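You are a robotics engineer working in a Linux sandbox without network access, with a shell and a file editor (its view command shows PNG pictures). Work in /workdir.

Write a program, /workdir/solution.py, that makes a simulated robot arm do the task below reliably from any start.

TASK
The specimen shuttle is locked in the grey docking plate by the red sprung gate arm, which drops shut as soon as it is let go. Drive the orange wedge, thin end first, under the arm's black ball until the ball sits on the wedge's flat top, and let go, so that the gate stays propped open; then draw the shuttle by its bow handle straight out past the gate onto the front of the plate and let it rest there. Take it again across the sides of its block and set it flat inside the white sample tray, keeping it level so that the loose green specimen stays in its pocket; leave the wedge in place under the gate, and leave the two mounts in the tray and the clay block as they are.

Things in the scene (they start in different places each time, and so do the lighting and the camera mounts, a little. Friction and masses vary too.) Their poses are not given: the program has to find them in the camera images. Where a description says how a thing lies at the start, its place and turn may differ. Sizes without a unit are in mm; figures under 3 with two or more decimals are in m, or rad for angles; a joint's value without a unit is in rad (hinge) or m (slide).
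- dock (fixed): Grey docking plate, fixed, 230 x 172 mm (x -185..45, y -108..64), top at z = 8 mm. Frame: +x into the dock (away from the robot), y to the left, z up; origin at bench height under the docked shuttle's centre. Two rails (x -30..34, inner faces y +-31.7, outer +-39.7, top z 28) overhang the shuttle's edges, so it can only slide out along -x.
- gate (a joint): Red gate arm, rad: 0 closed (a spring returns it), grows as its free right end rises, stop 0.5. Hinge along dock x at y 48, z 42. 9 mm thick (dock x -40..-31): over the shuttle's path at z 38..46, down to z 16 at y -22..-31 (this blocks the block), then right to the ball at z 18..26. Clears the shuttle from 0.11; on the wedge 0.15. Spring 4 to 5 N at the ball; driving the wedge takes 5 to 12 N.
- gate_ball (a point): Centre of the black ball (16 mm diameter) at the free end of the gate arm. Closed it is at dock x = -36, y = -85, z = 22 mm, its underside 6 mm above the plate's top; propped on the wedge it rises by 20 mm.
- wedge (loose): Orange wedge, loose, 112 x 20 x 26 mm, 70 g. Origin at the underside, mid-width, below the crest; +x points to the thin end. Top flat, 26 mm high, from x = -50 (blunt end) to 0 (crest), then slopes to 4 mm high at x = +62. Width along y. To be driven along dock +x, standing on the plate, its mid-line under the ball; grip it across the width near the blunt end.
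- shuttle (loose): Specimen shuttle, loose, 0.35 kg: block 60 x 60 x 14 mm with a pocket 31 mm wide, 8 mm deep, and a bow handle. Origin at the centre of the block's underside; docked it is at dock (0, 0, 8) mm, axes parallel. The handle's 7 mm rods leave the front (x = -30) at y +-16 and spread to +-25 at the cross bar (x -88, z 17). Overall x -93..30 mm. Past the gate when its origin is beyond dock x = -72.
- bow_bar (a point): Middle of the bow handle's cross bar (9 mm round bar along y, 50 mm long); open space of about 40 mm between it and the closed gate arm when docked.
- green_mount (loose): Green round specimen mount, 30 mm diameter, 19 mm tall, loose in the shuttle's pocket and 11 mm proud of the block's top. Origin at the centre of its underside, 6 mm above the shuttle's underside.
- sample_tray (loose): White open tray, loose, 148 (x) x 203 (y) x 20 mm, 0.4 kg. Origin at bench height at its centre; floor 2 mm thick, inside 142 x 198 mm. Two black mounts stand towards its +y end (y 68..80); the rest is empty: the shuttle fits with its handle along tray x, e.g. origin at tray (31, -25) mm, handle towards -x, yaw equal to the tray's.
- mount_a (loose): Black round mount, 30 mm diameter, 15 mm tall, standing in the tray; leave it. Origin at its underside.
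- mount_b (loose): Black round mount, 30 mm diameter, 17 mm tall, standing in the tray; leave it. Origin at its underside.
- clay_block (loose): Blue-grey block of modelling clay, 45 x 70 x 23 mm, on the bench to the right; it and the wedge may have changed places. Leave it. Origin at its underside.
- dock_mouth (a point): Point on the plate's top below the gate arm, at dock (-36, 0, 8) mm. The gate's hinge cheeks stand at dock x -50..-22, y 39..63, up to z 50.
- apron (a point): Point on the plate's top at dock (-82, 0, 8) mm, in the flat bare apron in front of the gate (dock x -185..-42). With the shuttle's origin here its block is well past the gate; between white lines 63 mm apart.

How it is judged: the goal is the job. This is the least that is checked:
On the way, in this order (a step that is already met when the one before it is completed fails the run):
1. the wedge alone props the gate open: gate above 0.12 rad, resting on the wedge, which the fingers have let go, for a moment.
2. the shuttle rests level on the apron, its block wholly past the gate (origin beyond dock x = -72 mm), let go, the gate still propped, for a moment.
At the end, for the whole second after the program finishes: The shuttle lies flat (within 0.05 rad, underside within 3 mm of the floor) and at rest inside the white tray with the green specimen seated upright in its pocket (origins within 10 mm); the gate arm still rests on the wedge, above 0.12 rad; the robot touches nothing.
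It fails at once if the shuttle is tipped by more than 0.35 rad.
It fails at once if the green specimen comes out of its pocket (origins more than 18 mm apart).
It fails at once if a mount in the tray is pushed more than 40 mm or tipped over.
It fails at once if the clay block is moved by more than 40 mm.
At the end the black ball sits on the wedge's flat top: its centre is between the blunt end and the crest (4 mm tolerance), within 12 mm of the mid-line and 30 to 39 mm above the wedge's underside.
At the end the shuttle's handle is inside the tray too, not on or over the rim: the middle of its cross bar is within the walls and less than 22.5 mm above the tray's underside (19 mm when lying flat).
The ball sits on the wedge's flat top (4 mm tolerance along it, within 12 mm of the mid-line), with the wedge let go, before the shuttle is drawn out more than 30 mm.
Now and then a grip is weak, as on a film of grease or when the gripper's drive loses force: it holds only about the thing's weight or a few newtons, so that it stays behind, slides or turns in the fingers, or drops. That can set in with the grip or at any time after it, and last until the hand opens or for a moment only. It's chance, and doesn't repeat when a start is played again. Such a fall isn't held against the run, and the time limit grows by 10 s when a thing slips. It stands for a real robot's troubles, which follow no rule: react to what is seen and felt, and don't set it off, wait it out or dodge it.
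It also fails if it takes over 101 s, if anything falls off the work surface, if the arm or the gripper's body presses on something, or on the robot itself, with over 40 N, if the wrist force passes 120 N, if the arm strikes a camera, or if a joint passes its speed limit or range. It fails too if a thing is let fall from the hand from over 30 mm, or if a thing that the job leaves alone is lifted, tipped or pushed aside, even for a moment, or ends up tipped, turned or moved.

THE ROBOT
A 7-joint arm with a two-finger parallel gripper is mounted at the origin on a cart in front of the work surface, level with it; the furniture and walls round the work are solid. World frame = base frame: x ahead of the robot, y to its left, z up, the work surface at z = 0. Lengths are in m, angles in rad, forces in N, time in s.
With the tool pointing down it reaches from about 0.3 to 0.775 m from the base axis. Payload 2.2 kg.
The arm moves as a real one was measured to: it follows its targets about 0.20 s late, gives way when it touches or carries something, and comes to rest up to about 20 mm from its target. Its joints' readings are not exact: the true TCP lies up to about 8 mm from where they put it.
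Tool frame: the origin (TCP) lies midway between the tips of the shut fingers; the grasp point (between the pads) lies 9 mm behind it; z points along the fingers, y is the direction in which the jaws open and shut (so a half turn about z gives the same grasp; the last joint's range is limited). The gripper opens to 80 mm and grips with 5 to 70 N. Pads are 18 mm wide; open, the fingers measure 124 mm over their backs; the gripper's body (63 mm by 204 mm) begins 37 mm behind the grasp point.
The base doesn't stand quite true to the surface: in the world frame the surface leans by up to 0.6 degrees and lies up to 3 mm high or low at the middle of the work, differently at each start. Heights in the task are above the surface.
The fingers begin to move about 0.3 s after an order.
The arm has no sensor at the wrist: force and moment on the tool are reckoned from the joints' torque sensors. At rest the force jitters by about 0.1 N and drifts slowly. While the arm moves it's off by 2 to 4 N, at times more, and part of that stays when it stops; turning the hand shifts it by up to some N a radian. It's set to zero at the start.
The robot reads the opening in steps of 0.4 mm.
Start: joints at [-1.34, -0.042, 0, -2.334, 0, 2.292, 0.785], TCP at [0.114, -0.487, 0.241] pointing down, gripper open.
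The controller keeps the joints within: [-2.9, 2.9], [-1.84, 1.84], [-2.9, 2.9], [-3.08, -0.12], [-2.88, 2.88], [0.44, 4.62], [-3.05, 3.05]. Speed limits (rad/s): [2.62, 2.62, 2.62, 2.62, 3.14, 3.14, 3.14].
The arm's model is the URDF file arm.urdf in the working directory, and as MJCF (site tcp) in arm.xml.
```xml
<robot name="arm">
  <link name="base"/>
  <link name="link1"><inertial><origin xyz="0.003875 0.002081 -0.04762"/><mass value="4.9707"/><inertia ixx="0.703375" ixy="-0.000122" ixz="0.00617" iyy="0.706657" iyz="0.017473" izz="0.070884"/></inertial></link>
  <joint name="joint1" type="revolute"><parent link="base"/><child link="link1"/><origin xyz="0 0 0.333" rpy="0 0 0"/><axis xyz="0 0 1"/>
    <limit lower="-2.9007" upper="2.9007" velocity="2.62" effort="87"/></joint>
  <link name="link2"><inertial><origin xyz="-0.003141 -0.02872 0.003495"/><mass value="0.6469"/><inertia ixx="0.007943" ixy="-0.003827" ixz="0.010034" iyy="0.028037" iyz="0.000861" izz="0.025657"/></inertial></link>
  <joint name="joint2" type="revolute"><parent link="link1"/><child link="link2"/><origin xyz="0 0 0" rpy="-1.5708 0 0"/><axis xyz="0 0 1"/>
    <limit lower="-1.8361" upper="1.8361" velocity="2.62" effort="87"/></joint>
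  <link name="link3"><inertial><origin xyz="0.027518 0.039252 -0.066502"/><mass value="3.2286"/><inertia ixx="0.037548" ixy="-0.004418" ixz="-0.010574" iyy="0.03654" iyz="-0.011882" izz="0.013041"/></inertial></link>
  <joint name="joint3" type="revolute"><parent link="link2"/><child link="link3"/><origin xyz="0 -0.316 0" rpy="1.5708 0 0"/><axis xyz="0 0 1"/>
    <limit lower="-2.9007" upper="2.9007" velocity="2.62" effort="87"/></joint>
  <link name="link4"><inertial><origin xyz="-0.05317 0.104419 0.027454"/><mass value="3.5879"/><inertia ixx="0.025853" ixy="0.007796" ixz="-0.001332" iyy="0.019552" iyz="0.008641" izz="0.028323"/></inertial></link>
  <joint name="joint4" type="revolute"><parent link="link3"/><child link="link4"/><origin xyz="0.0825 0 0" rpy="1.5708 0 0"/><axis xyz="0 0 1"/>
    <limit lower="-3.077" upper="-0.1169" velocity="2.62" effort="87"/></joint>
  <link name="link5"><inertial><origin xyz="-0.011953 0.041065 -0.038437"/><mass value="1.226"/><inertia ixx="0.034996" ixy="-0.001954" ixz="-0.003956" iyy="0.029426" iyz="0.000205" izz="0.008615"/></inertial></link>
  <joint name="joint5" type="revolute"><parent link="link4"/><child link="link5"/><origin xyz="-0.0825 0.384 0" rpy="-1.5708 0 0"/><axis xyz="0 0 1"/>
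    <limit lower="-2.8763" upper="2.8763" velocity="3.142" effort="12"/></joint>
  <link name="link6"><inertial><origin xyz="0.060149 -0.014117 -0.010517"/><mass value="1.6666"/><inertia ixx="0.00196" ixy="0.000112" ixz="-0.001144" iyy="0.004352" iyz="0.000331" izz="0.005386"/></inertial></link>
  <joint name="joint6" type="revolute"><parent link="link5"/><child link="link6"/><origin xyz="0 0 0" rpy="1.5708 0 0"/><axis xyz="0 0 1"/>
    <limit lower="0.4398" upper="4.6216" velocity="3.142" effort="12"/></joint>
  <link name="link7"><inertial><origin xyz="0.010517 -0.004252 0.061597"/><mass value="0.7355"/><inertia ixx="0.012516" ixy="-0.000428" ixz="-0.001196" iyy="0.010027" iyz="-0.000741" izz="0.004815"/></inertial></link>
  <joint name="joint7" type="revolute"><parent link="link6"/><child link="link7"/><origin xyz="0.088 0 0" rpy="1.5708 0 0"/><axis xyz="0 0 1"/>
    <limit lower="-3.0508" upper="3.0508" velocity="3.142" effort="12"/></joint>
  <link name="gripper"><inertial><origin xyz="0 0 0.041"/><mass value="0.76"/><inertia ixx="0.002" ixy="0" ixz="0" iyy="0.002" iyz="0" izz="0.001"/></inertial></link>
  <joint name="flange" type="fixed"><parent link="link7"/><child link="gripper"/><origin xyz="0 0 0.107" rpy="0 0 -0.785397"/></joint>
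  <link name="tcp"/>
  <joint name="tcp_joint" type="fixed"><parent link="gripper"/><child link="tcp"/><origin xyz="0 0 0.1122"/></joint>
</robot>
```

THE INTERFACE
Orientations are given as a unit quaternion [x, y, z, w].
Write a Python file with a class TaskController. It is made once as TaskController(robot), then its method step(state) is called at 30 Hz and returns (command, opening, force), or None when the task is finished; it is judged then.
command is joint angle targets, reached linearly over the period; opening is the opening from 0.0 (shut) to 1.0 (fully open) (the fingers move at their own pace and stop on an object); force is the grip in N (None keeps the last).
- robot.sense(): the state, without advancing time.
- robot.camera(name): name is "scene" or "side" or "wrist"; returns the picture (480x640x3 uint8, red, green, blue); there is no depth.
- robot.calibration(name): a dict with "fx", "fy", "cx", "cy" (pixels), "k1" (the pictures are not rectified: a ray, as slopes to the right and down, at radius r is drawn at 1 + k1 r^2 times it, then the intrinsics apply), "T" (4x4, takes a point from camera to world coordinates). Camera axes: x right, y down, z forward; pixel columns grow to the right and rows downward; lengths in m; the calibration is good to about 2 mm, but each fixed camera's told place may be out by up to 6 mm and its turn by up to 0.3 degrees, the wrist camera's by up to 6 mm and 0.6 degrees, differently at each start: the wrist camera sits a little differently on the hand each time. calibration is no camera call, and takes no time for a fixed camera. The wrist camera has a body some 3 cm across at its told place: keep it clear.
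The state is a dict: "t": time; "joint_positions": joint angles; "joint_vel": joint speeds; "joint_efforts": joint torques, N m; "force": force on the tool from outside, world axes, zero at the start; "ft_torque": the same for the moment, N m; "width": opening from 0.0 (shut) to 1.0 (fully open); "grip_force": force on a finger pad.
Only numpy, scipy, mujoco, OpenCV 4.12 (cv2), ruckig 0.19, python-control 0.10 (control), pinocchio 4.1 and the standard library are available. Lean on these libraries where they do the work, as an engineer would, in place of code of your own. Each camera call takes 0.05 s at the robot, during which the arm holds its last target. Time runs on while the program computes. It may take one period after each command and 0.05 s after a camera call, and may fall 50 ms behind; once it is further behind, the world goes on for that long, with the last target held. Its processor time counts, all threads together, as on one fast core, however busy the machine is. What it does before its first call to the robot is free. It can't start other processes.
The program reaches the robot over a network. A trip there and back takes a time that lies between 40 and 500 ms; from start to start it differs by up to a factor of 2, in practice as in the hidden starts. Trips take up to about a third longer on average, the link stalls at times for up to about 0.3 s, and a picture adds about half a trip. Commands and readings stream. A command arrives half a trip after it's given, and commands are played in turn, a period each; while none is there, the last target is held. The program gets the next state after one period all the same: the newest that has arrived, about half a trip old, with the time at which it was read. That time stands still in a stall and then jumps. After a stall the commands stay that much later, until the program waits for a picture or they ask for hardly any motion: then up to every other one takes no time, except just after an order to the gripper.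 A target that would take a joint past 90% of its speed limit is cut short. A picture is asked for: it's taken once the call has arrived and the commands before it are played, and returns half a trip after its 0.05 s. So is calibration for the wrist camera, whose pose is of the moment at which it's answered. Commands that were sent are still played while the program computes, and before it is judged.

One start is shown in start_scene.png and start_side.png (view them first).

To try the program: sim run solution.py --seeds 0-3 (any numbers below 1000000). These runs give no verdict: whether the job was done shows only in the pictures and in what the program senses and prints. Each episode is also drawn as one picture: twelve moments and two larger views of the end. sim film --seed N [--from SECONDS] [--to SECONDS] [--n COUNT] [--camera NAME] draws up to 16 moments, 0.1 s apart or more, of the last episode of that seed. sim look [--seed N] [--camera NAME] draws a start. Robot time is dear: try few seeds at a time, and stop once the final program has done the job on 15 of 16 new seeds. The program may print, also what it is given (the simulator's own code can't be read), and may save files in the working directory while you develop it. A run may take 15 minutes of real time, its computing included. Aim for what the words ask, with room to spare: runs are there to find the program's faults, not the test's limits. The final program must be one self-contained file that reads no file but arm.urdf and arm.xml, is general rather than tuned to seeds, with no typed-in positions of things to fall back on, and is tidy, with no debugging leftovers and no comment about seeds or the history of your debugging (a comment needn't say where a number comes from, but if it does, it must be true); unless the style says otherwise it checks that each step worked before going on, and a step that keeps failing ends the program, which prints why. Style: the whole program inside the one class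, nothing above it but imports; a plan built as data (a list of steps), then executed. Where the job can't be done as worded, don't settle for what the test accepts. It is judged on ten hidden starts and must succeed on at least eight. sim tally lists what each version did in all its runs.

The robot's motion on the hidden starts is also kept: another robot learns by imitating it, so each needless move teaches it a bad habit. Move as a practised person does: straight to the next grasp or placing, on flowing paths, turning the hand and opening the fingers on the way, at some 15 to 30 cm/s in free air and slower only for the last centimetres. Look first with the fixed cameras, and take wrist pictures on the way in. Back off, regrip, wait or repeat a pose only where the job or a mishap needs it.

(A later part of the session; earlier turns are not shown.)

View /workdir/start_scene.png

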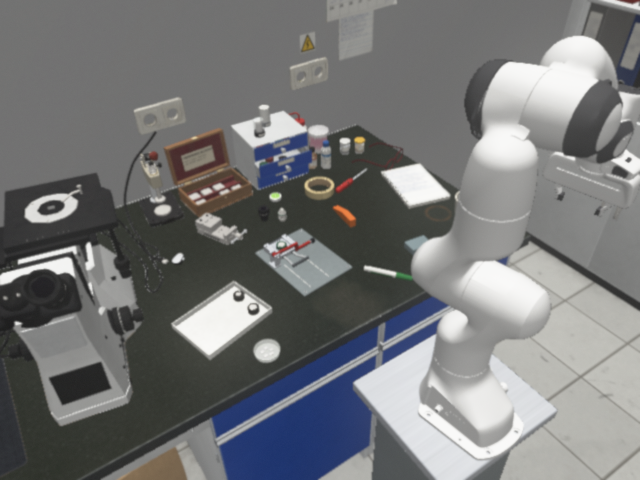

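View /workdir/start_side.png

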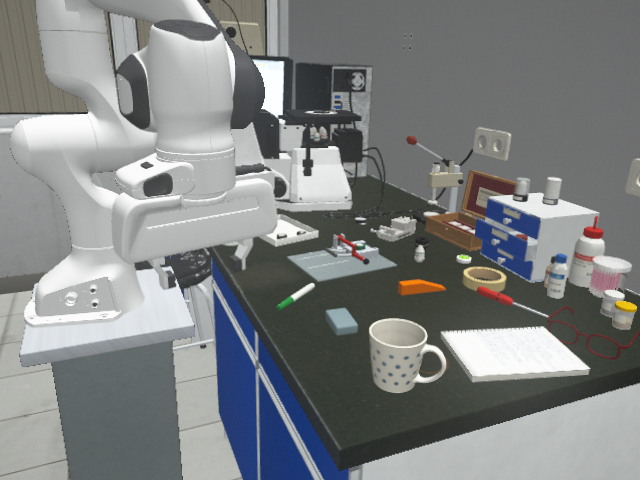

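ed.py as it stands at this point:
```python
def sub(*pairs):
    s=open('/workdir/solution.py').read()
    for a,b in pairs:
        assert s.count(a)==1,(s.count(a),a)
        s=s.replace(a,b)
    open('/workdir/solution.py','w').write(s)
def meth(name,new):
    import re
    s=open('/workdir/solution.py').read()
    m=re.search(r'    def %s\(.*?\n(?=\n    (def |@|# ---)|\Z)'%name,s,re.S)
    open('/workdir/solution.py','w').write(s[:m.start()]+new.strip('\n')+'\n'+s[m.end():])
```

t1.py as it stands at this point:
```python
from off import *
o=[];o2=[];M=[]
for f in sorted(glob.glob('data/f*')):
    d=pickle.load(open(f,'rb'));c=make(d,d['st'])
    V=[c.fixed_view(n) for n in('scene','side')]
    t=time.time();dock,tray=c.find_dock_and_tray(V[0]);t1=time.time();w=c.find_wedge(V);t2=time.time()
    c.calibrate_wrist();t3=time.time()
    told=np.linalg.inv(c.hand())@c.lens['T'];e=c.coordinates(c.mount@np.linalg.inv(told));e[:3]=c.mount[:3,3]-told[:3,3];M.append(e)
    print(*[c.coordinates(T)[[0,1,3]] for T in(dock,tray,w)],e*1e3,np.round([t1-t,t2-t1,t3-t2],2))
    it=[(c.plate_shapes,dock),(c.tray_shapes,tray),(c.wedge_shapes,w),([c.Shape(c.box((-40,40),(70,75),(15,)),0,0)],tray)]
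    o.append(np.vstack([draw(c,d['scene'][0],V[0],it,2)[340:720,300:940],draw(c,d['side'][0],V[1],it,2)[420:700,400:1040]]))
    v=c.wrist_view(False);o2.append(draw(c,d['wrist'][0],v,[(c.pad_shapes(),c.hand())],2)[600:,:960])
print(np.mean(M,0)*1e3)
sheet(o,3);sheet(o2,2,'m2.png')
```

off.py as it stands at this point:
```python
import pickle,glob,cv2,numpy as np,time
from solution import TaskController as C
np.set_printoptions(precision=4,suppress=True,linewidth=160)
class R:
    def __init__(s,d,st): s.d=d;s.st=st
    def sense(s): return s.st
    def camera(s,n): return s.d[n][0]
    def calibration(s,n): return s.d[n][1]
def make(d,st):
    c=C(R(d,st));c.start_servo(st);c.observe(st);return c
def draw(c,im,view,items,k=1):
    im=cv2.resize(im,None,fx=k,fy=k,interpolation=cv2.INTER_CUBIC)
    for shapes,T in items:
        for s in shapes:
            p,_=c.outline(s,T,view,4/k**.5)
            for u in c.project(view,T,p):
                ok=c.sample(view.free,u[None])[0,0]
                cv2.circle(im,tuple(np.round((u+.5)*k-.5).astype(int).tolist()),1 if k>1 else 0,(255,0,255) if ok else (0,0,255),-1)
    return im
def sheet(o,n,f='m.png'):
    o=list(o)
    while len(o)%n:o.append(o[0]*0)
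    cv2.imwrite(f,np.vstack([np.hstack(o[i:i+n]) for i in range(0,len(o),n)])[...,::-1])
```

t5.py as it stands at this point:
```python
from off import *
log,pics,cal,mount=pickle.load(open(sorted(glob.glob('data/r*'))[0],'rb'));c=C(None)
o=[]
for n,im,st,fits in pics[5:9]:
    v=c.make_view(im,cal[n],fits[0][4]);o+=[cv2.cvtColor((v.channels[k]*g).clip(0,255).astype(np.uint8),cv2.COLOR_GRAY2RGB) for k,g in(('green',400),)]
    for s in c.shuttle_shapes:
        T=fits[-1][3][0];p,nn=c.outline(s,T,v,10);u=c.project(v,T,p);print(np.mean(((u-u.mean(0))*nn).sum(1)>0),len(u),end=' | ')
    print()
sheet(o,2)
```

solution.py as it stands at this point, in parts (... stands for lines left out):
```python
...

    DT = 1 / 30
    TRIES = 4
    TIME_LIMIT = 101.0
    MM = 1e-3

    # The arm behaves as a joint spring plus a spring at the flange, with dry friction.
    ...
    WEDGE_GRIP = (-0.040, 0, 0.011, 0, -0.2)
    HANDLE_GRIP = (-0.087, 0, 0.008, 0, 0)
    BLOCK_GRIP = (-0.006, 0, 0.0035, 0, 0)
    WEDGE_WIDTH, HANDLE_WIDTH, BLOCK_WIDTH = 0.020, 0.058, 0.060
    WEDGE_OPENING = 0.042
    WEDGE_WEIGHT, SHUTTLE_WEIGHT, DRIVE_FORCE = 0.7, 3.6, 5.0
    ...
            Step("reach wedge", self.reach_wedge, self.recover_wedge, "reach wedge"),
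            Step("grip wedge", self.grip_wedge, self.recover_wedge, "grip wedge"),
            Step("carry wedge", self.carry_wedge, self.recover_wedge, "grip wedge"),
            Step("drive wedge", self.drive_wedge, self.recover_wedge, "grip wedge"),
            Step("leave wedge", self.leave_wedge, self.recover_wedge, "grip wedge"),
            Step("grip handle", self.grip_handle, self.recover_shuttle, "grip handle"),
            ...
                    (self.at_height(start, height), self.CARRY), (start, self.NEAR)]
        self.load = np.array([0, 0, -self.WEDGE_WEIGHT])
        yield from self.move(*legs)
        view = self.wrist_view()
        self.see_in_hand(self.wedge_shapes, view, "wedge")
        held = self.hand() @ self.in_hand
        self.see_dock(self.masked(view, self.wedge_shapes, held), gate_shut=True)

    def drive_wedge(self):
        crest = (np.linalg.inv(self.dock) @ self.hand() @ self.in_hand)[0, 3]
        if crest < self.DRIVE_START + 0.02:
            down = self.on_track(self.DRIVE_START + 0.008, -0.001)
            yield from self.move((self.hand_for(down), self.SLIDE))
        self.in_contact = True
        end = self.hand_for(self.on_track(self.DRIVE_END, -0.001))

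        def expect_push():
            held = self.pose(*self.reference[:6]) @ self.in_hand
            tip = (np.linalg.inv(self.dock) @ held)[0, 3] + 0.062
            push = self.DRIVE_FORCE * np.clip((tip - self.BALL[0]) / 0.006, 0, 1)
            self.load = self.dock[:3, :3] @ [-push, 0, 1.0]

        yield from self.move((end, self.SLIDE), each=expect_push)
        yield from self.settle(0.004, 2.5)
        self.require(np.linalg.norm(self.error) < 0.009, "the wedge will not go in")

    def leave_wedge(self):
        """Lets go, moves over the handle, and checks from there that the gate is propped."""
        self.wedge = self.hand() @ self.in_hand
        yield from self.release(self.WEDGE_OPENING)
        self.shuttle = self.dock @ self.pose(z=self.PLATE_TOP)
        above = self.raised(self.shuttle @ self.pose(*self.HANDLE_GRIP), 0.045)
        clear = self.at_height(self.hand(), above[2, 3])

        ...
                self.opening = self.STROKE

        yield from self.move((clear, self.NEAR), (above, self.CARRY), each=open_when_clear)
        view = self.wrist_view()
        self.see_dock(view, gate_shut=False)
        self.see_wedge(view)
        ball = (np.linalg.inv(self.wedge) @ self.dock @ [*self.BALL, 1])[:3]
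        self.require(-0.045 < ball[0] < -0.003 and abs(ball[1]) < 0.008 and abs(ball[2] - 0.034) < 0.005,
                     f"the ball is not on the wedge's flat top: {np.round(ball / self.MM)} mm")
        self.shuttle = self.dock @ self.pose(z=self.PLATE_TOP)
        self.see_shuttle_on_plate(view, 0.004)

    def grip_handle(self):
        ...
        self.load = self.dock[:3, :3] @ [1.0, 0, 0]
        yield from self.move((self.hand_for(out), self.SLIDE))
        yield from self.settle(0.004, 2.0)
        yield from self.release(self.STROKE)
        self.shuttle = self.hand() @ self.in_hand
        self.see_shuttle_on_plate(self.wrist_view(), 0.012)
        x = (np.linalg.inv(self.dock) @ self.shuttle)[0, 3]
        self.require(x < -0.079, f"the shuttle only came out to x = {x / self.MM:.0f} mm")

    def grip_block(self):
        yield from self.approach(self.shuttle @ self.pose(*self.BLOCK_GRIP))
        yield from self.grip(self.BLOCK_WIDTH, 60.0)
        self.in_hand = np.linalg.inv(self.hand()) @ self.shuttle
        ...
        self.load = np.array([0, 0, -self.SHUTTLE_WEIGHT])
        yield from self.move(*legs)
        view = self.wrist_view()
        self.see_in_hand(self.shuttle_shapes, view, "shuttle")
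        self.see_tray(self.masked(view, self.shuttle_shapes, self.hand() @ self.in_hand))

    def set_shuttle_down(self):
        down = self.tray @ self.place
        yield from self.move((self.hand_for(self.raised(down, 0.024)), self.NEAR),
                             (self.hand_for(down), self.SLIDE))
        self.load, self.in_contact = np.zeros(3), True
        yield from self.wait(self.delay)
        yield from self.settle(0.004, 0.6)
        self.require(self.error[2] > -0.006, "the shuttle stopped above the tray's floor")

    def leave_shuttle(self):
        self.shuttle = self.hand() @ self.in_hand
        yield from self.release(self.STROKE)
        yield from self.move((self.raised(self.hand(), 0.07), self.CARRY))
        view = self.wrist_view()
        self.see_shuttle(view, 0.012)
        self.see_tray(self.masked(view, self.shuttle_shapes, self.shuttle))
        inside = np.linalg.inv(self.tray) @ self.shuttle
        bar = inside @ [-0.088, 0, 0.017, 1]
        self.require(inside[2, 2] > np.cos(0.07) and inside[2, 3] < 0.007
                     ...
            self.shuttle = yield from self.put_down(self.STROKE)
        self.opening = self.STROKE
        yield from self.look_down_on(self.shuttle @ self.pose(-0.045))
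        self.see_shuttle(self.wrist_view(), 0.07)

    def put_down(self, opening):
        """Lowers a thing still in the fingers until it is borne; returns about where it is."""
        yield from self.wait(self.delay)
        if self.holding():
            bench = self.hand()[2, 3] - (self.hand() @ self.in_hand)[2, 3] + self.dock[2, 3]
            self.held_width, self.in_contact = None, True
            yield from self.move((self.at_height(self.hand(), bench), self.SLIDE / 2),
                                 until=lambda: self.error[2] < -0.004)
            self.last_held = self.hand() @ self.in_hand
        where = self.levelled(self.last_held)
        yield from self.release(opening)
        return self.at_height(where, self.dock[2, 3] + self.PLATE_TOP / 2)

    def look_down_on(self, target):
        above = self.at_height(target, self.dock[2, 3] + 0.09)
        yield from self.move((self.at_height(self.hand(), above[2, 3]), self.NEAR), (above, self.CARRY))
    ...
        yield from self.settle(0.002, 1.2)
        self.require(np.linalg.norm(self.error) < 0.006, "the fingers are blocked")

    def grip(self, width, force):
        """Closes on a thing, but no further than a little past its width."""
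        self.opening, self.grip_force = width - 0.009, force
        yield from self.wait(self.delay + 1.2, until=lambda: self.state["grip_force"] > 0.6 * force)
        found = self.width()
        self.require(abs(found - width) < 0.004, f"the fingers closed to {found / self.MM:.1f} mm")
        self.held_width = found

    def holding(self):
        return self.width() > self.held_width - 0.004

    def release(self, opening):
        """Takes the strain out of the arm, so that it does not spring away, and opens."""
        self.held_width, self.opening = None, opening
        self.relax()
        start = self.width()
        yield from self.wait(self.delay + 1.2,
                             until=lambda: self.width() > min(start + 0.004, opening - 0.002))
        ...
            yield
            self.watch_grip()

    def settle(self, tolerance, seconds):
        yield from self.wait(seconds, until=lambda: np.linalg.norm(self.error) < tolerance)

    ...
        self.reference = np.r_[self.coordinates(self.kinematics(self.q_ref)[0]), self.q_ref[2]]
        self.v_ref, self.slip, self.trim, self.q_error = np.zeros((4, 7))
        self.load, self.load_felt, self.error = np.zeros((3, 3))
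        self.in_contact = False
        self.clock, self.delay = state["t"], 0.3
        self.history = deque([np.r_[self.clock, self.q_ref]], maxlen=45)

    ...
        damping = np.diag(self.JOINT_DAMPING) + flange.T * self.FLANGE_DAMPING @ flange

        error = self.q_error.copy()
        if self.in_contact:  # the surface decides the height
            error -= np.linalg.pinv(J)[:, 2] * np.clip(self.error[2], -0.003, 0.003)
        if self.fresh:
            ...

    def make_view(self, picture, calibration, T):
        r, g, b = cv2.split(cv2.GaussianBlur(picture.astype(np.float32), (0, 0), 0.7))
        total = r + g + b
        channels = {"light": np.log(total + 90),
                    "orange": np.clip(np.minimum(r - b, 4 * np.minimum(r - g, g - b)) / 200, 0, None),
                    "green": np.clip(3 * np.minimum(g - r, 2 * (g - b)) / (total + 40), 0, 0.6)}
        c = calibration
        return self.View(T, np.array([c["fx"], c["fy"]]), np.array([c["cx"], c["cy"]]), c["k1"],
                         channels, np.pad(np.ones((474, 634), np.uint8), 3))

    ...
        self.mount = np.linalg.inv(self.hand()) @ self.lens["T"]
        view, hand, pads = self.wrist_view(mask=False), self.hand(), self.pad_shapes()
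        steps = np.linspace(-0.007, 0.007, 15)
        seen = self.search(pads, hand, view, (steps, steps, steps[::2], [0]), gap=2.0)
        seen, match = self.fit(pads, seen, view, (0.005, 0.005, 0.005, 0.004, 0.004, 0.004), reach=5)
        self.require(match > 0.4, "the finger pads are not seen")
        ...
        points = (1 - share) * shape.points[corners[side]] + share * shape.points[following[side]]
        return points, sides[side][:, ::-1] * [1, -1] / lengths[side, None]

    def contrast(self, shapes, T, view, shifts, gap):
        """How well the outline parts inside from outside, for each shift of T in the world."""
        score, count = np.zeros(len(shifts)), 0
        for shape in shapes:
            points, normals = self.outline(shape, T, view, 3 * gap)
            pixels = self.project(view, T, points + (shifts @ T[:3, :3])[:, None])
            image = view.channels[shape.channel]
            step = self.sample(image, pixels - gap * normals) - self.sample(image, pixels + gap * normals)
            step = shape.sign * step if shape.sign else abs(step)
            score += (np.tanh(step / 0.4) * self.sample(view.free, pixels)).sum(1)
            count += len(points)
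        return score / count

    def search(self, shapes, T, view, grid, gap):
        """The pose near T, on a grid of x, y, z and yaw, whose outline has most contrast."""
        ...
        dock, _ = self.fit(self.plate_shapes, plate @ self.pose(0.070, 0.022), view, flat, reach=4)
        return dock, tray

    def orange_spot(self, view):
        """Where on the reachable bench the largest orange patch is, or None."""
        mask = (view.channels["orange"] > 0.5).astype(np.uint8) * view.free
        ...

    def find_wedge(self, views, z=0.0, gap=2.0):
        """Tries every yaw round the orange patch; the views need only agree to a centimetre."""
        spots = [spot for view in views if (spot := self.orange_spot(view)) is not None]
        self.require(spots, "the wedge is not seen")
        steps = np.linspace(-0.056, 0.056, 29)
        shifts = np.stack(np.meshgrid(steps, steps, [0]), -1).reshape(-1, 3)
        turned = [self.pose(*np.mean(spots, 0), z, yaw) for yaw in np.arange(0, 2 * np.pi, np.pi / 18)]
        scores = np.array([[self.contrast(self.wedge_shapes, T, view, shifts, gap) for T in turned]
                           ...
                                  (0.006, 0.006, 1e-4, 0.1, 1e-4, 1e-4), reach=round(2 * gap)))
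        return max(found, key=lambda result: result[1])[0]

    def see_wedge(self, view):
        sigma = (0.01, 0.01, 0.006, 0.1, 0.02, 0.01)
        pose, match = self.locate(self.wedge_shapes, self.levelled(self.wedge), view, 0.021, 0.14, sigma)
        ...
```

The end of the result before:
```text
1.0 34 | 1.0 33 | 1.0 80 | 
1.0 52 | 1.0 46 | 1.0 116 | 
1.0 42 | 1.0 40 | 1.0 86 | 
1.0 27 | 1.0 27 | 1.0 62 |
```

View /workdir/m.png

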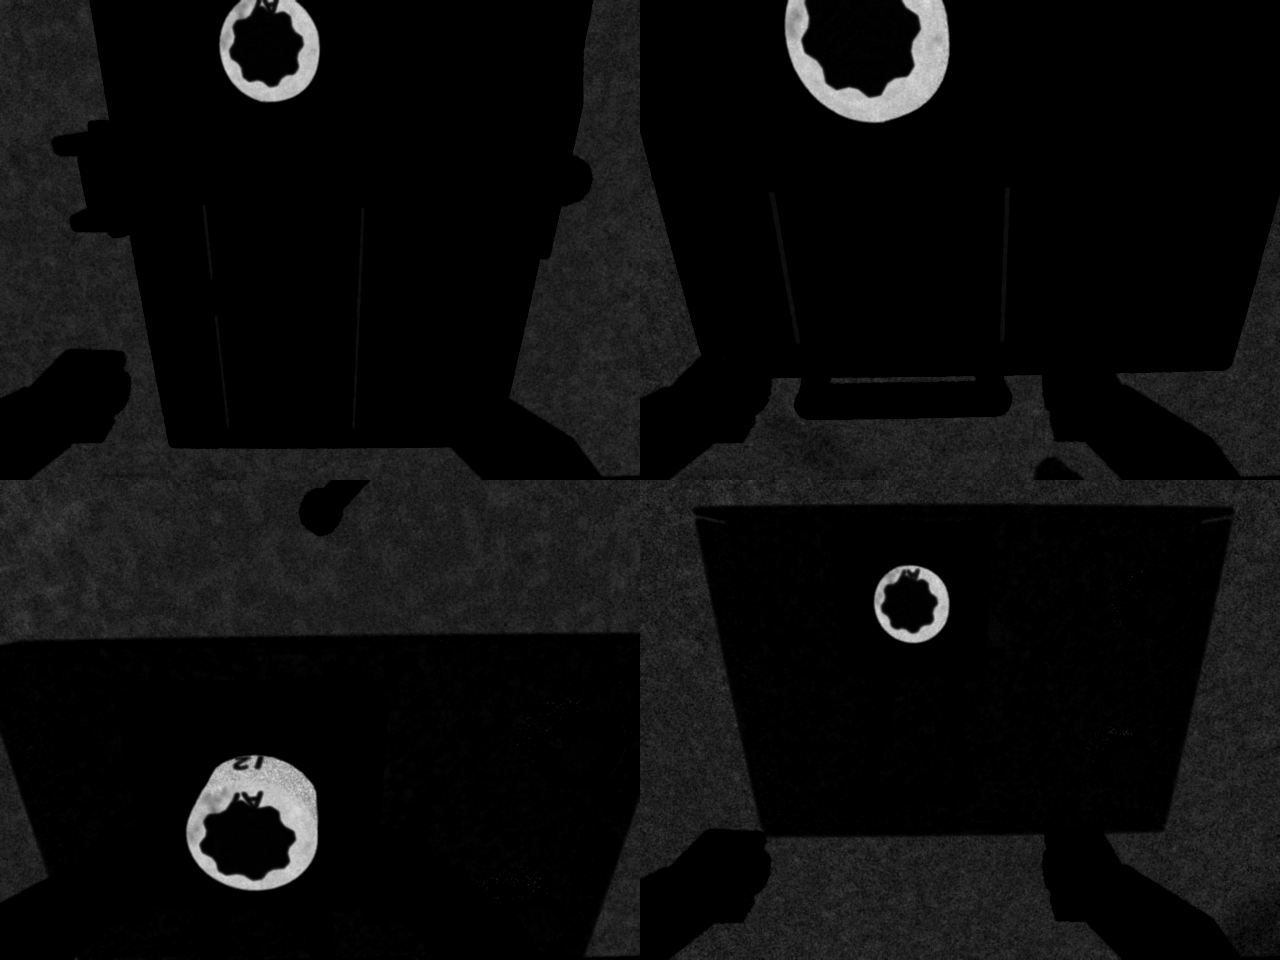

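```bash
cd /workdir; python - <<'E'
from ed import *
meth('contrast','''
    def contrast(self, shapes, T, view, shifts, gap):
        """How well the outline parts inside from outside, for each shift of T in the world."""
        score = np.zeros(len(shifts))
        for shape in shapes:
            points, normals = self.outline(shape, T, view, 2.5 * gap)
            pixels = self.project(view, T, points + (shifts @ T[:3, :3])[:, None])
            image = view.channels[shape.channel]
            step = self.sample(image, pixels - gap * normals) - self.sample(image, pixels + gap * normals)
            step = shape.sign * step if shape.sign else 0.3 * abs(step)
            score += (np.tanh(step / 0.5) * self.sample(view.free, pixels)).mean(1)
        return score
''')
meth('search','''
    def search(self, shapes, poses, view, shifts, gap):
        """The shifted pose whose outline has most contrast."""
        scores = np.array([self.contrast(shapes, T, view, shifts, gap) for T in poses])
        which, shift = np.unravel_index(scores.argmax(), scores.shape)
        return self.pose(*shifts[shift]) @ poses[which]

    @staticmethod
    def grid(*axes):
        return np.stack(np.meshgrid(*axes), -1).reshape(-1, 3)
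''')
meth('locate','''
    def locate(self, shapes, T, view, span, turn=0.0):
        """Searches for a thing lying level within span (m) and turn (rad) of T."""
        scale = view.focal[0] / np.linalg.norm(view.T[:3, 3] - T[:3, 3])
        count = int(np.clip(np.ceil(span * scale / 6), 1, 10))
        steps = np.linspace(-span, span, 2 * count + 1)
        poses = [T @ self.pose(yaw=yaw) for yaw in np.linspace(-turn, turn, 2 * round(turn / 0.05) + 1)]
        return self.search(shapes, poses, view, self.grid(steps, steps, [0]), max(5.0, 0.7 * scale * span / count))
''')
meth('orange_spot','''
    def spot(self, view, channel, level, z):
        """Where, at height z within reach, the largest patch of a colour is; None if there is none."""
        mask = (view.channels[channel] > level).astype(np.uint8) * view.free
        _, _, stats, centres = cv2.connectedComponentsWithStats(mask)
        for label in 1 + np.argsort(-stats[1:, cv2.CC_STAT_AREA])[:8]:
            ray = view.T[:3, :3] @ [*((centres[label] - view.centre) / view.focal), 1]
            spot = (view.T[:3, 3] + ray * (z - view.T[2, 3]) / ray[2])[:2]
            if stats[label, cv2.CC_STAT_AREA] > 20 and self.REACH[0] < np.linalg.norm(spot) < self.REACH[1]:
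                return spot
        return None
''')
s=open('solution.py').read()
s=s[:s.index("    def see_wedge(")]+'''    def fit_resting(self, shapes, T, view):
        """Fits a thing as lying level, or as leaning on something if that matches clearly better."""
        fits = []
        for lean in (0.006, 0.15):
            pose = T
            for reach in (14, 6):
                pose, match = self.fit(shapes, pose, view, (0.01, 0.01, 0.006, 0.1, lean, lean), reach)
            fits.append((pose, match))
        return fits[1] if fits[1][1] > fits[0][1] + 0.1 else fits[0]

    def fit_on_plate(self, shapes, T, view, span):
        """Finds a thing that stands on the dock's plate near T."""
        x, y, _, yaw, _, _ = self.coordinates(np.linalg.inv(self.dock) @ T)
        guess = self.locate(shapes, self.dock @ self.pose(x, y, self.PLATE_TOP, yaw), view, span)
        return self.fit(shapes, guess, view, (0.005, 0.005, 0.0003, 0.03, 0.001, 0.001))

    def see_wedge(self, view):
        shapes = self.wedge_shapes
        pose, match = self.fit_resting(shapes, self.locate(shapes, self.levelled(self.wedge), view, 0.022, 0.15), view)
        if match < 0.8:
            anew = self.fit_resting(shapes, self.find_wedge([view], self.wedge[2, 3], gap=6.0), view)
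            pose, match = max((pose, match), anew, key=lambda result: result[1])
        self.require(match > 0.6 and pose[2, 2] > np.cos(0.45), "no upright wedge is seen from the wrist")
        self.wedge = pose

    def see_dock(self, view, span, gate_shut):
        shapes = self.dock_shapes + self.ball_shapes[gate_shut]
        guess = self.locate(shapes, self.levelled(self.dock), view, span)
        pose, match = self.fit(shapes, guess, view, (0.01, 0.01, 0.005, 0.05, 0.008, 0.008), 12)
        self.require(match > 0.4, "the dock is not seen from the wrist")
        self.dock = pose

    def see_tray(self, view, span):
        guess = self.locate(self.tray_shapes, self.levelled(self.tray), view, span)
        pose, match = self.fit(self.tray_shapes, guess, view, (0.01, 0.01, 0.003, 0.05, 0.008, 0.008), 12)
        self.require(match > 0.4, "the tray is not seen from the wrist")
        self.tray = pose

    def see_shuttle_on_plate(self, view):
        under_rails = (np.linalg.inv(self.dock) @ self.shuttle)[0, 3] > -0.06
        shapes = self.shuttle_shapes[:2] if under_rails else self.shuttle_shapes
        pose, match = self.fit_on_plate(shapes, self.shuttle, view, 0.008)
        self.require(match > 0.4, "the shuttle is not where it should be")
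        self.shuttle = pose

    def see_shuttle(self, view, turn):
        """Finds the shuttle by its green specimen, within turn (rad) of its last heading."""
        z = self.shuttle[2, 3]
        spot = self.spot(view, "green", 0.25, z + 0.022)
        self.require(spot is not None, "the specimen is not seen from the wrist")
        guess = self.pose(*spot, z, self.coordinates(self.shuttle)[3])
        guess = self.locate(self.shuttle_shapes, guess, view, 0.009, turn)
        pose, match = self.fit_resting(self.shuttle_shapes, guess, view)
        self.require(match > 0.4, "the shuttle is not seen from the wrist")
        self.shuttle = pose

    def see_in_hand(self, shapes, view):
        """Measures how the thing sits between the pads: it can only have slid or pitched."""
        hand, sigma = self.hand(), (0.004, 0.001, 0.002, 0.01, 0.05, 0.005)
        pose, match = self.fit(shapes, hand @ self.in_hand, view, sigma, 12)
        if match < 0.8:
            poses = [hand @ self.pose(z=0.009, pitch=pitch) @ self.pose(z=-0.009) @ self.in_hand
                     for pitch in np.linspace(-0.3, 0.4, 15)]
            shifts = self.grid(np.linspace(-0.012, 0.012, 13), [0], np.linspace(-0.012, 0.002, 8)) @ hand[:3, :3].T
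            anew = self.fit(shapes, self.search(shapes, poses, view, shifts, 5.0), view, sigma)
            pose, match = anew if anew[1] > match + 0.05 else (pose, match)
        self.require(match > 0.4, "it is not seen between the fingers")
        self.in_hand = np.linalg.inv(hand) @ pose
'''
open('solution.py','w').write(s)
sub(("""        seen = self.search(pads, hand, view, (steps, steps, steps[::2], [0]), gap=2.0)""","""        seen = self.search(pads, [hand], view, self.grid(steps, steps, steps[::2]), 2.0)"""),
("(spot := self.orange_spot(view))",'(spot := self.spot(view, "orange", 0.5, z + 0.013))'),
("shifts = np.stack(np.meshgrid(steps, steps, [0]), -1).reshape(-1, 3)","shifts = self.grid(steps, steps, [0])"),
("    TIME_LIMIT = 101.0\n",""),
("""        self.see_in_hand(self.wedge_shapes, view, "wedge")
        held = self.hand() @ self.in_hand
        self.see_dock(self.masked(view, self.wedge_shapes, held), gate_shut=True)
""","""        self.see_in_hand(self.wedge_shapes, view)
        self.see_dock(self.masked(view, self.wedge_shapes, self.hand() @ self.in_hand), 0.02, gate_shut=True)
        x, _, z, _, pitch, _ = self.coordinates(np.linalg.inv(self.in_hand)) - (*self.WEDGE_GRIP, 0)
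        self.require(abs(x) < 0.006 and -0.004 < z < 0.007 and -0.2 < pitch < 0.08,
                     "the wedge has shifted in the fingers")
"""),
("""        self.see_dock(view, gate_shut=False)
        self.see_wedge(view)
""","""        self.see_dock(view, 0.003, gate_shut=False)
        self.wedge, match = self.fit_on_plate(self.wedge_shapes, self.wedge, view, 0.012)
        self.require(match > 0.5, "the wedge is not where it was driven to")
"""),
("""-0.045 < ball[0] < -0.003 and abs(ball[1]) < 0.008 and abs(ball[2] - 0.034) < 0.005,
                     f"the ball is not on the wedge's flat top: {np.round(ball / self.MM)} mm")
        self.shuttle = self.dock @ self.pose(z=self.PLATE_TOP)
        self.see_shuttle_on_plate(view, 0.004)""","""-0.045 < ball[0] < -0.004 and abs(ball[1]) < 0.007,
                     f"the ball is not on the wedge's flat top: {np.round(ball / self.MM)} mm")
        self.see_shuttle_on_plate(view)"""),
("""        self.wedge = self.hand() @ self.in_hand
        yield from self.release(self.WEDGE_OPENING)
""","""        yield from self.release(self.WEDGE_OPENING)
        self.wedge = self.hand() @ self.in_hand
"""),
("self.see_shuttle_on_plate(self.wrist_view(), 0.012)","self.see_shuttle_on_plate(self.wrist_view())"),
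("""        self.see_in_hand(self.shuttle_shapes, view, "shuttle")
        self.see_tray(self.masked(view, self.shuttle_shapes, self.hand() @ self.in_hand))""","""        self.see_in_hand(self.shuttle_shapes, view)
        self.see_tray(self.masked(view, self.shuttle_shapes, self.hand() @ self.in_hand), 0.02)"""),
("""        self.shuttle = self.hand() @ self.in_hand
        yield from self.release(self.STROKE)
        yield from self.move((self.raised(self.hand(), 0.07), self.CARRY))
        view = self.wrist_view()
        self.see_shuttle(view, 0.012)
        self.see_tray(self.masked(view, self.shuttle_shapes, self.shuttle))
""","""        yield from self.release(self.STROKE)
        self.shuttle = self.hand() @ self.in_hand
        yield from self.look_down_on(self.shuttle @ self.pose(-0.04))
        view = self.wrist_view()
        self.see_shuttle(view, 0.1)
        self.see_tray(self.masked(view, self.shuttle_shapes, self.shuttle), 0.006)
"""),
("""        self.load, self.in_contact = np.zeros(3), True
        yield from self.wait(self.delay)
        yield from self.settle(0.004, 0.6)
""","""        self.load = np.zeros(3)
        self.touch()
        yield from self.wait(self.delay)
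"""),
("self.see_shuttle(self.wrist_view(), 0.07)","""view = self.wrist_view()
        self.see_shuttle(view, 0.8)
        x, y, _, yaw, _, _ = self.coordinates(np.linalg.inv(self.dock) @ self.shuttle)
        if x > -0.15 and abs(y) < 0.02 and abs(yaw) < 0.3:
            self.see_shuttle_on_plate(view)"""),
("        self.in_contact = False\n        self.clock","        self.free_trim = None  # the trim before contact; None in free air\n        self.clock"),
("if self.in_contact:  # the surface","if self.free_trim is not None:  # the surface"),
("""        total = r + g + b
""","""        total = r + g + b
        green = np.clip(3 * np.minimum(g - r, 2 * (g - b)) / (total + 40), 0, 0.5)
        for patch in cv2.findContours((green > 0.25).astype(np.uint8), cv2.RETR_EXTERNAL, cv2.CHAIN_APPROX_SIMPLE)[0]:
            if len(patch) > 30:  # fill in the specimen's white middle
                cv2.fillConvexPoly(green, cv2.convexHull(patch), 0.45)
"""),
('''"green": np.clip(3 * np.minimum(g - r, 2 * (g - b)) / (total + 40), 0, 0.6)}''','"green": green}'),
)
meth('relax','''
    def touch(self):
        if self.free_trim is None:
            self.free_trim = self.trim

    def relax(self):
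        """Drops the expected load and what contact has wound up, and stays where the arm is."""
        if self.free_trim is not None:
            self.trim, self.free_trim = self.free_trim, None
            self.reference[:3] -= self.error
            change = self.inverse_kinematics(self.reference, self.q_ref) - self.q_ref - 0 * self.v_ref
            self.q_ref = self.q_ref + change
            for past in self.history:
                past[1:] += change
        self.load = np.zeros(3)
'''.replace(" - 0 * self.v_ref",""))
meth('drive_wedge','''
    def drive_wedge(self):
        def crest():
            return (np.linalg.inv(self.dock) @ self.pose(*self.reference[:6]) @ self.in_hand)[:3, 3]

        def expect_push():
            x, _, z = crest()
            if z < self.PLATE_TOP + 0.002:
                self.touch()
                push = self.DRIVE_FORCE * np.clip((x + 0.062 - self.BALL[0]) / 0.006, 0, 1)
                self.load = self.dock[:3, :3] @ [-push, 0, 1.0]

        stops = [self.DRIVE_END]
        if crest()[0] < self.DRIVE_START + 0.02:
            stops.insert(0, self.DRIVE_START + 0.004)
        yield from self.move(*[(self.hand_for(self.on_track(x, -0.001)), self.SLIDE) for x in stops], each=expect_push)
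        yield from self.wait(self.delay / 2)
        yield from self.settle(0.004, 2.5)
        self.require(np.linalg.norm(self.error) < 0.009, "the wedge will not go in")
''')
meth('put_down','''
    def put_down(self, opening):
        """Lowers a thing still in the fingers until it is borne; returns about where it is."""
        yield from self.wait_for_arm()
        if self.holding():
            lowest = self.at_height(self.hand(), self.dock[2, 3] + 0.003)
            self.held_width = None
            self.touch()
            yield from self.move((lowest, self.SLIDE / 3), until=lambda: self.error[2] < -0.002)
            yield from self.wait_for_arm()
            self.last_held = self.hand() @ self.in_hand
        yield from self.release(opening)
        return self.at_height(self.levelled(self.last_held), self.dock[2, 3] + self.PLATE_TOP / 2)
''')
meth('grip','''
    def grip(self, width, force):
        """Closes on a thing, but no further than a little past its width; once more if it feels weak."""
        before = self.opening
        for last_try in (False, True):
            self.opening, self.grip_force = width - 0.009, force
            yield from self.wait(self.delay + 1.5, until=lambda: self.width() < width + 0.002)
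            yield from self.wait(0.3, until=lambda: self.state["grip_force"] > 0.6 * force)
            found = self.width()
            self.require(abs(found - width) < 0.004, f"the fingers closed to {found / self.MM:.1f} mm")
            if last_try or self.state["grip_force"] > 0.6 * force:
                break
            print(f"{self.clock:.1f} s: the grip is weak, gripping again")
            yield from self.release(before)
        self.held_width = found
''')
sub(("""    def settle(""","""    def wait_for_arm(self):
        \"\"\"Lets the readings catch up with the commands, whatever happens to the grip.\"\"\"
        for _ in range(round((self.delay + 0.1) / self.DT)):
            yield

    def settle("""),("self.HANDLE_WIDTH, BLOCK_WIDTH" if 0 else "0.020, 0.058, 0.060","0.020, 0.057, 0.0595"))
E
python t1.py | cut -c1-140
cat > t5.py <<'E'
from off import *
log,pics,cal,mount=pickle.load(open(sorted(glob.glob('data/r*'))[0],'rb'))
d={};c=make(d,pics[0][2]);c.lens=cal['wrist'];c.mount=mount;o=[]
def V(i):
    d['wrist']=(pics[i][1],);c.robot.st=pics[i][2];return c.wrist_view()
of=c.fit
def fit(*a,**k):
    r=of(*a,**k);print('   ',c.coordinates(r[0])*1e3,round(r[1],2));return r
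c.fit=fit
c.dock=pics[5][3][0][3][0];c.tray=pics[2][3][1][3][0]
v=V(5);c.wedge=pics[5][3][1][3][0];w=c.fit_on_plate(c.wedge_shapes,c.wedge,v,.012)[0];print(np.linalg.inv(w)@c.dock@[*c.BALL,1]);o.append(draw(c,pics[5][1],v,[(c.wedge_shapes,w)]))
v=V(6);c.shuttle=c.dock@c.pose(-.088,0,.008);c.see_shuttle_on_plate(v);o.append(draw(c,pics[6][1],v,[(c.shuttle_shapes,c.shuttle)]))
v=V(7);c.in_hand=c.pose(.014,0,-.0035);c.see_in_hand(c.shuttle_shapes,v);print(c.coordinates(c.in_hand));c.see_tray(c.masked(v,c.shuttle_shapes,c.hand()@c.in_hand),.02);o.append(draw(c,pics[7][1],v,[(c.shuttle_shapes,c.hand()@c.in_hand),(c.tray_shapes,c.tray)]))
for i in(8,9,10):
    v=V(i);c.shuttle=c.pose(.65,.2,.012,-.1);t=time.time();c.see_shuttle(v,.8);c.see_tray(v,.006);print(time.time()-t);o.append(draw(c,pics[i][1],v,[(c.shuttle_shapes,c.shuttle),(c.tray_shapes,c.tray)]))
sheet(o,3)
E
python t5.py
```

View /workdir/m.png

```text
[ 0.6595 -0.0254  0.1043] [0.5929 0.2738 0.2905] [ 0.523  -0.2362 -1.414 ] [ 2.2492 -2.8083 -2.2439 -2.2763 -0.3396 -3.1683] [0.14 0.11 0.03
[0.6328 0.0149 0.013 ] [ 0.5129  0.3477 -1.0136] [ 0.4895 -0.238   2.5853] [-0.6394  1.4603 -3.7035 -2.1283 -0.4064 -3.0578] [0.13 0.1  0.03
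[ 0.6698  0.0334 -0.1045] [ 0.5691  0.2629 -0.0579] [ 0.6574 -0.1906  0.1994] [ 4.5321  1.7316 -0.6     3.6074 -0.0848  2.2483] [0.14 0.11 0
[ 0.6604 -0.0648 -0.125 ] [0.6128 0.2011 2.7796] [ 0.55   -0.2141 -0.3507] [ 2.9934  3.2678 -3.2447 -4.2933 -0.3105 -5.1227] [0.14 0.11 0.03
[ 0.6602 -0.0228 -0.0245] [0.5463 0.2938 0.7721] [ 0.5212 -0.2134  2.4332] [-0.1808  3.0185 -5.4301 -2.7396 -0.7105 -3.6245] [0.14 0.11 0.03
[ 0.6149  0.0448 -0.051 ] [0.527  0.2293 1.5187] [ 0.514  -0.2021 -0.3904] [-3.9414  2.4924  1.567   2.3965 -0.212   1.068 ] [0.15 0.12 0.04
[ 0.668  -0.0213 -0.0976] [0.5261 0.2426 2.9392] [ 0.4144 -0.3433 -2.043 ] [-0.8715  1.1647  3.5414 -3.5476 -0.7899 -3.3293] [0.15 0.13 0.03
[ 0.6324  0.0415 -0.0739] [0.5236 0.3006 0.603 ] [ 0.5242 -0.2881  2.2965] [-0.0501 -0.6843 -2.3278 -2.8141 -1.1174 -2.9131] [0.15 0.11 0.03
[0.5662 0.0455 0.0646] [0.497  0.2557 0.1311] [ 0.4972 -0.1891 -2.2288] [ 1.3809 -1.1657 -2.461   4.2297 -0.1503  2.8585] [0.15 0.11 0.04]
[0.5995 0.0279 0.0703] [0.6136 0.2365 1.4896] [ 0.6303 -0.252  -1.0913] [ 0.3353  3.3976 -2.832   0.6872  0.3906 -0.3607] [0.14 0.11 0.03]
[ 0.6585 -0.0182 -0.0887] [0.5466 0.2439 0.458 ] [ 0.5169 -0.302  -1.7533] [ 3.6936 -2.4309  1.3902 -3.0596  0.1443 -3.9207] [0.15 0.12 0.03
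[ 0.6866 -0.1253 -0.1141] [0.5427 0.2361 3.073 ] [ 0.4227 -0.2977  2.796 ] [ 4.9495  2.4331  0.7863  3.6024 -0.3615  2.0419] [0.15 0.12 0.03
[ 1.2042  0.9897 -1.2965 -0.528  -0.329  -1.44  ]
    [ 644.8736 -147.1148   14.0213 -111.2004   -9.7018   -5.0993] 0.46
[-0.0216 -0.0019  0.0341  1.    ]
    [ 579.6352  -54.2712   12.8567 -125.5302  -10.0064   -4.8397] 0.38
Traceback (most recent call last):
  File "/workdir/t5.py", line 12, in <module>
    v=V(6);c.shuttle=c.dock@c.pose(-.088,0,.008);c.see_shuttle_on_plate(v);o.append(draw(c,pics[6][1],v,[(c.shuttle_shapes,c.shuttle)]))
                                                 ~~~~~~~~~~~~~~~~~~~~~~^^^
  File "/workdir/solution.py", line 893, in see_shuttle_on_plate
    self.require(match > 0.4, "the shuttle is not where it should be")
    ~~~~~~~~~~~~^^^^^^^^^^^^^^^^^^^^^^^^^^^^^^^^^^^^^^^^^^^^^^^^^^^^^^
  File "/workdir/solution.py", line 131, in require
    raise self.Mishap(why)
solution.TaskController.Mishap: the shuttle is not where it should be
```

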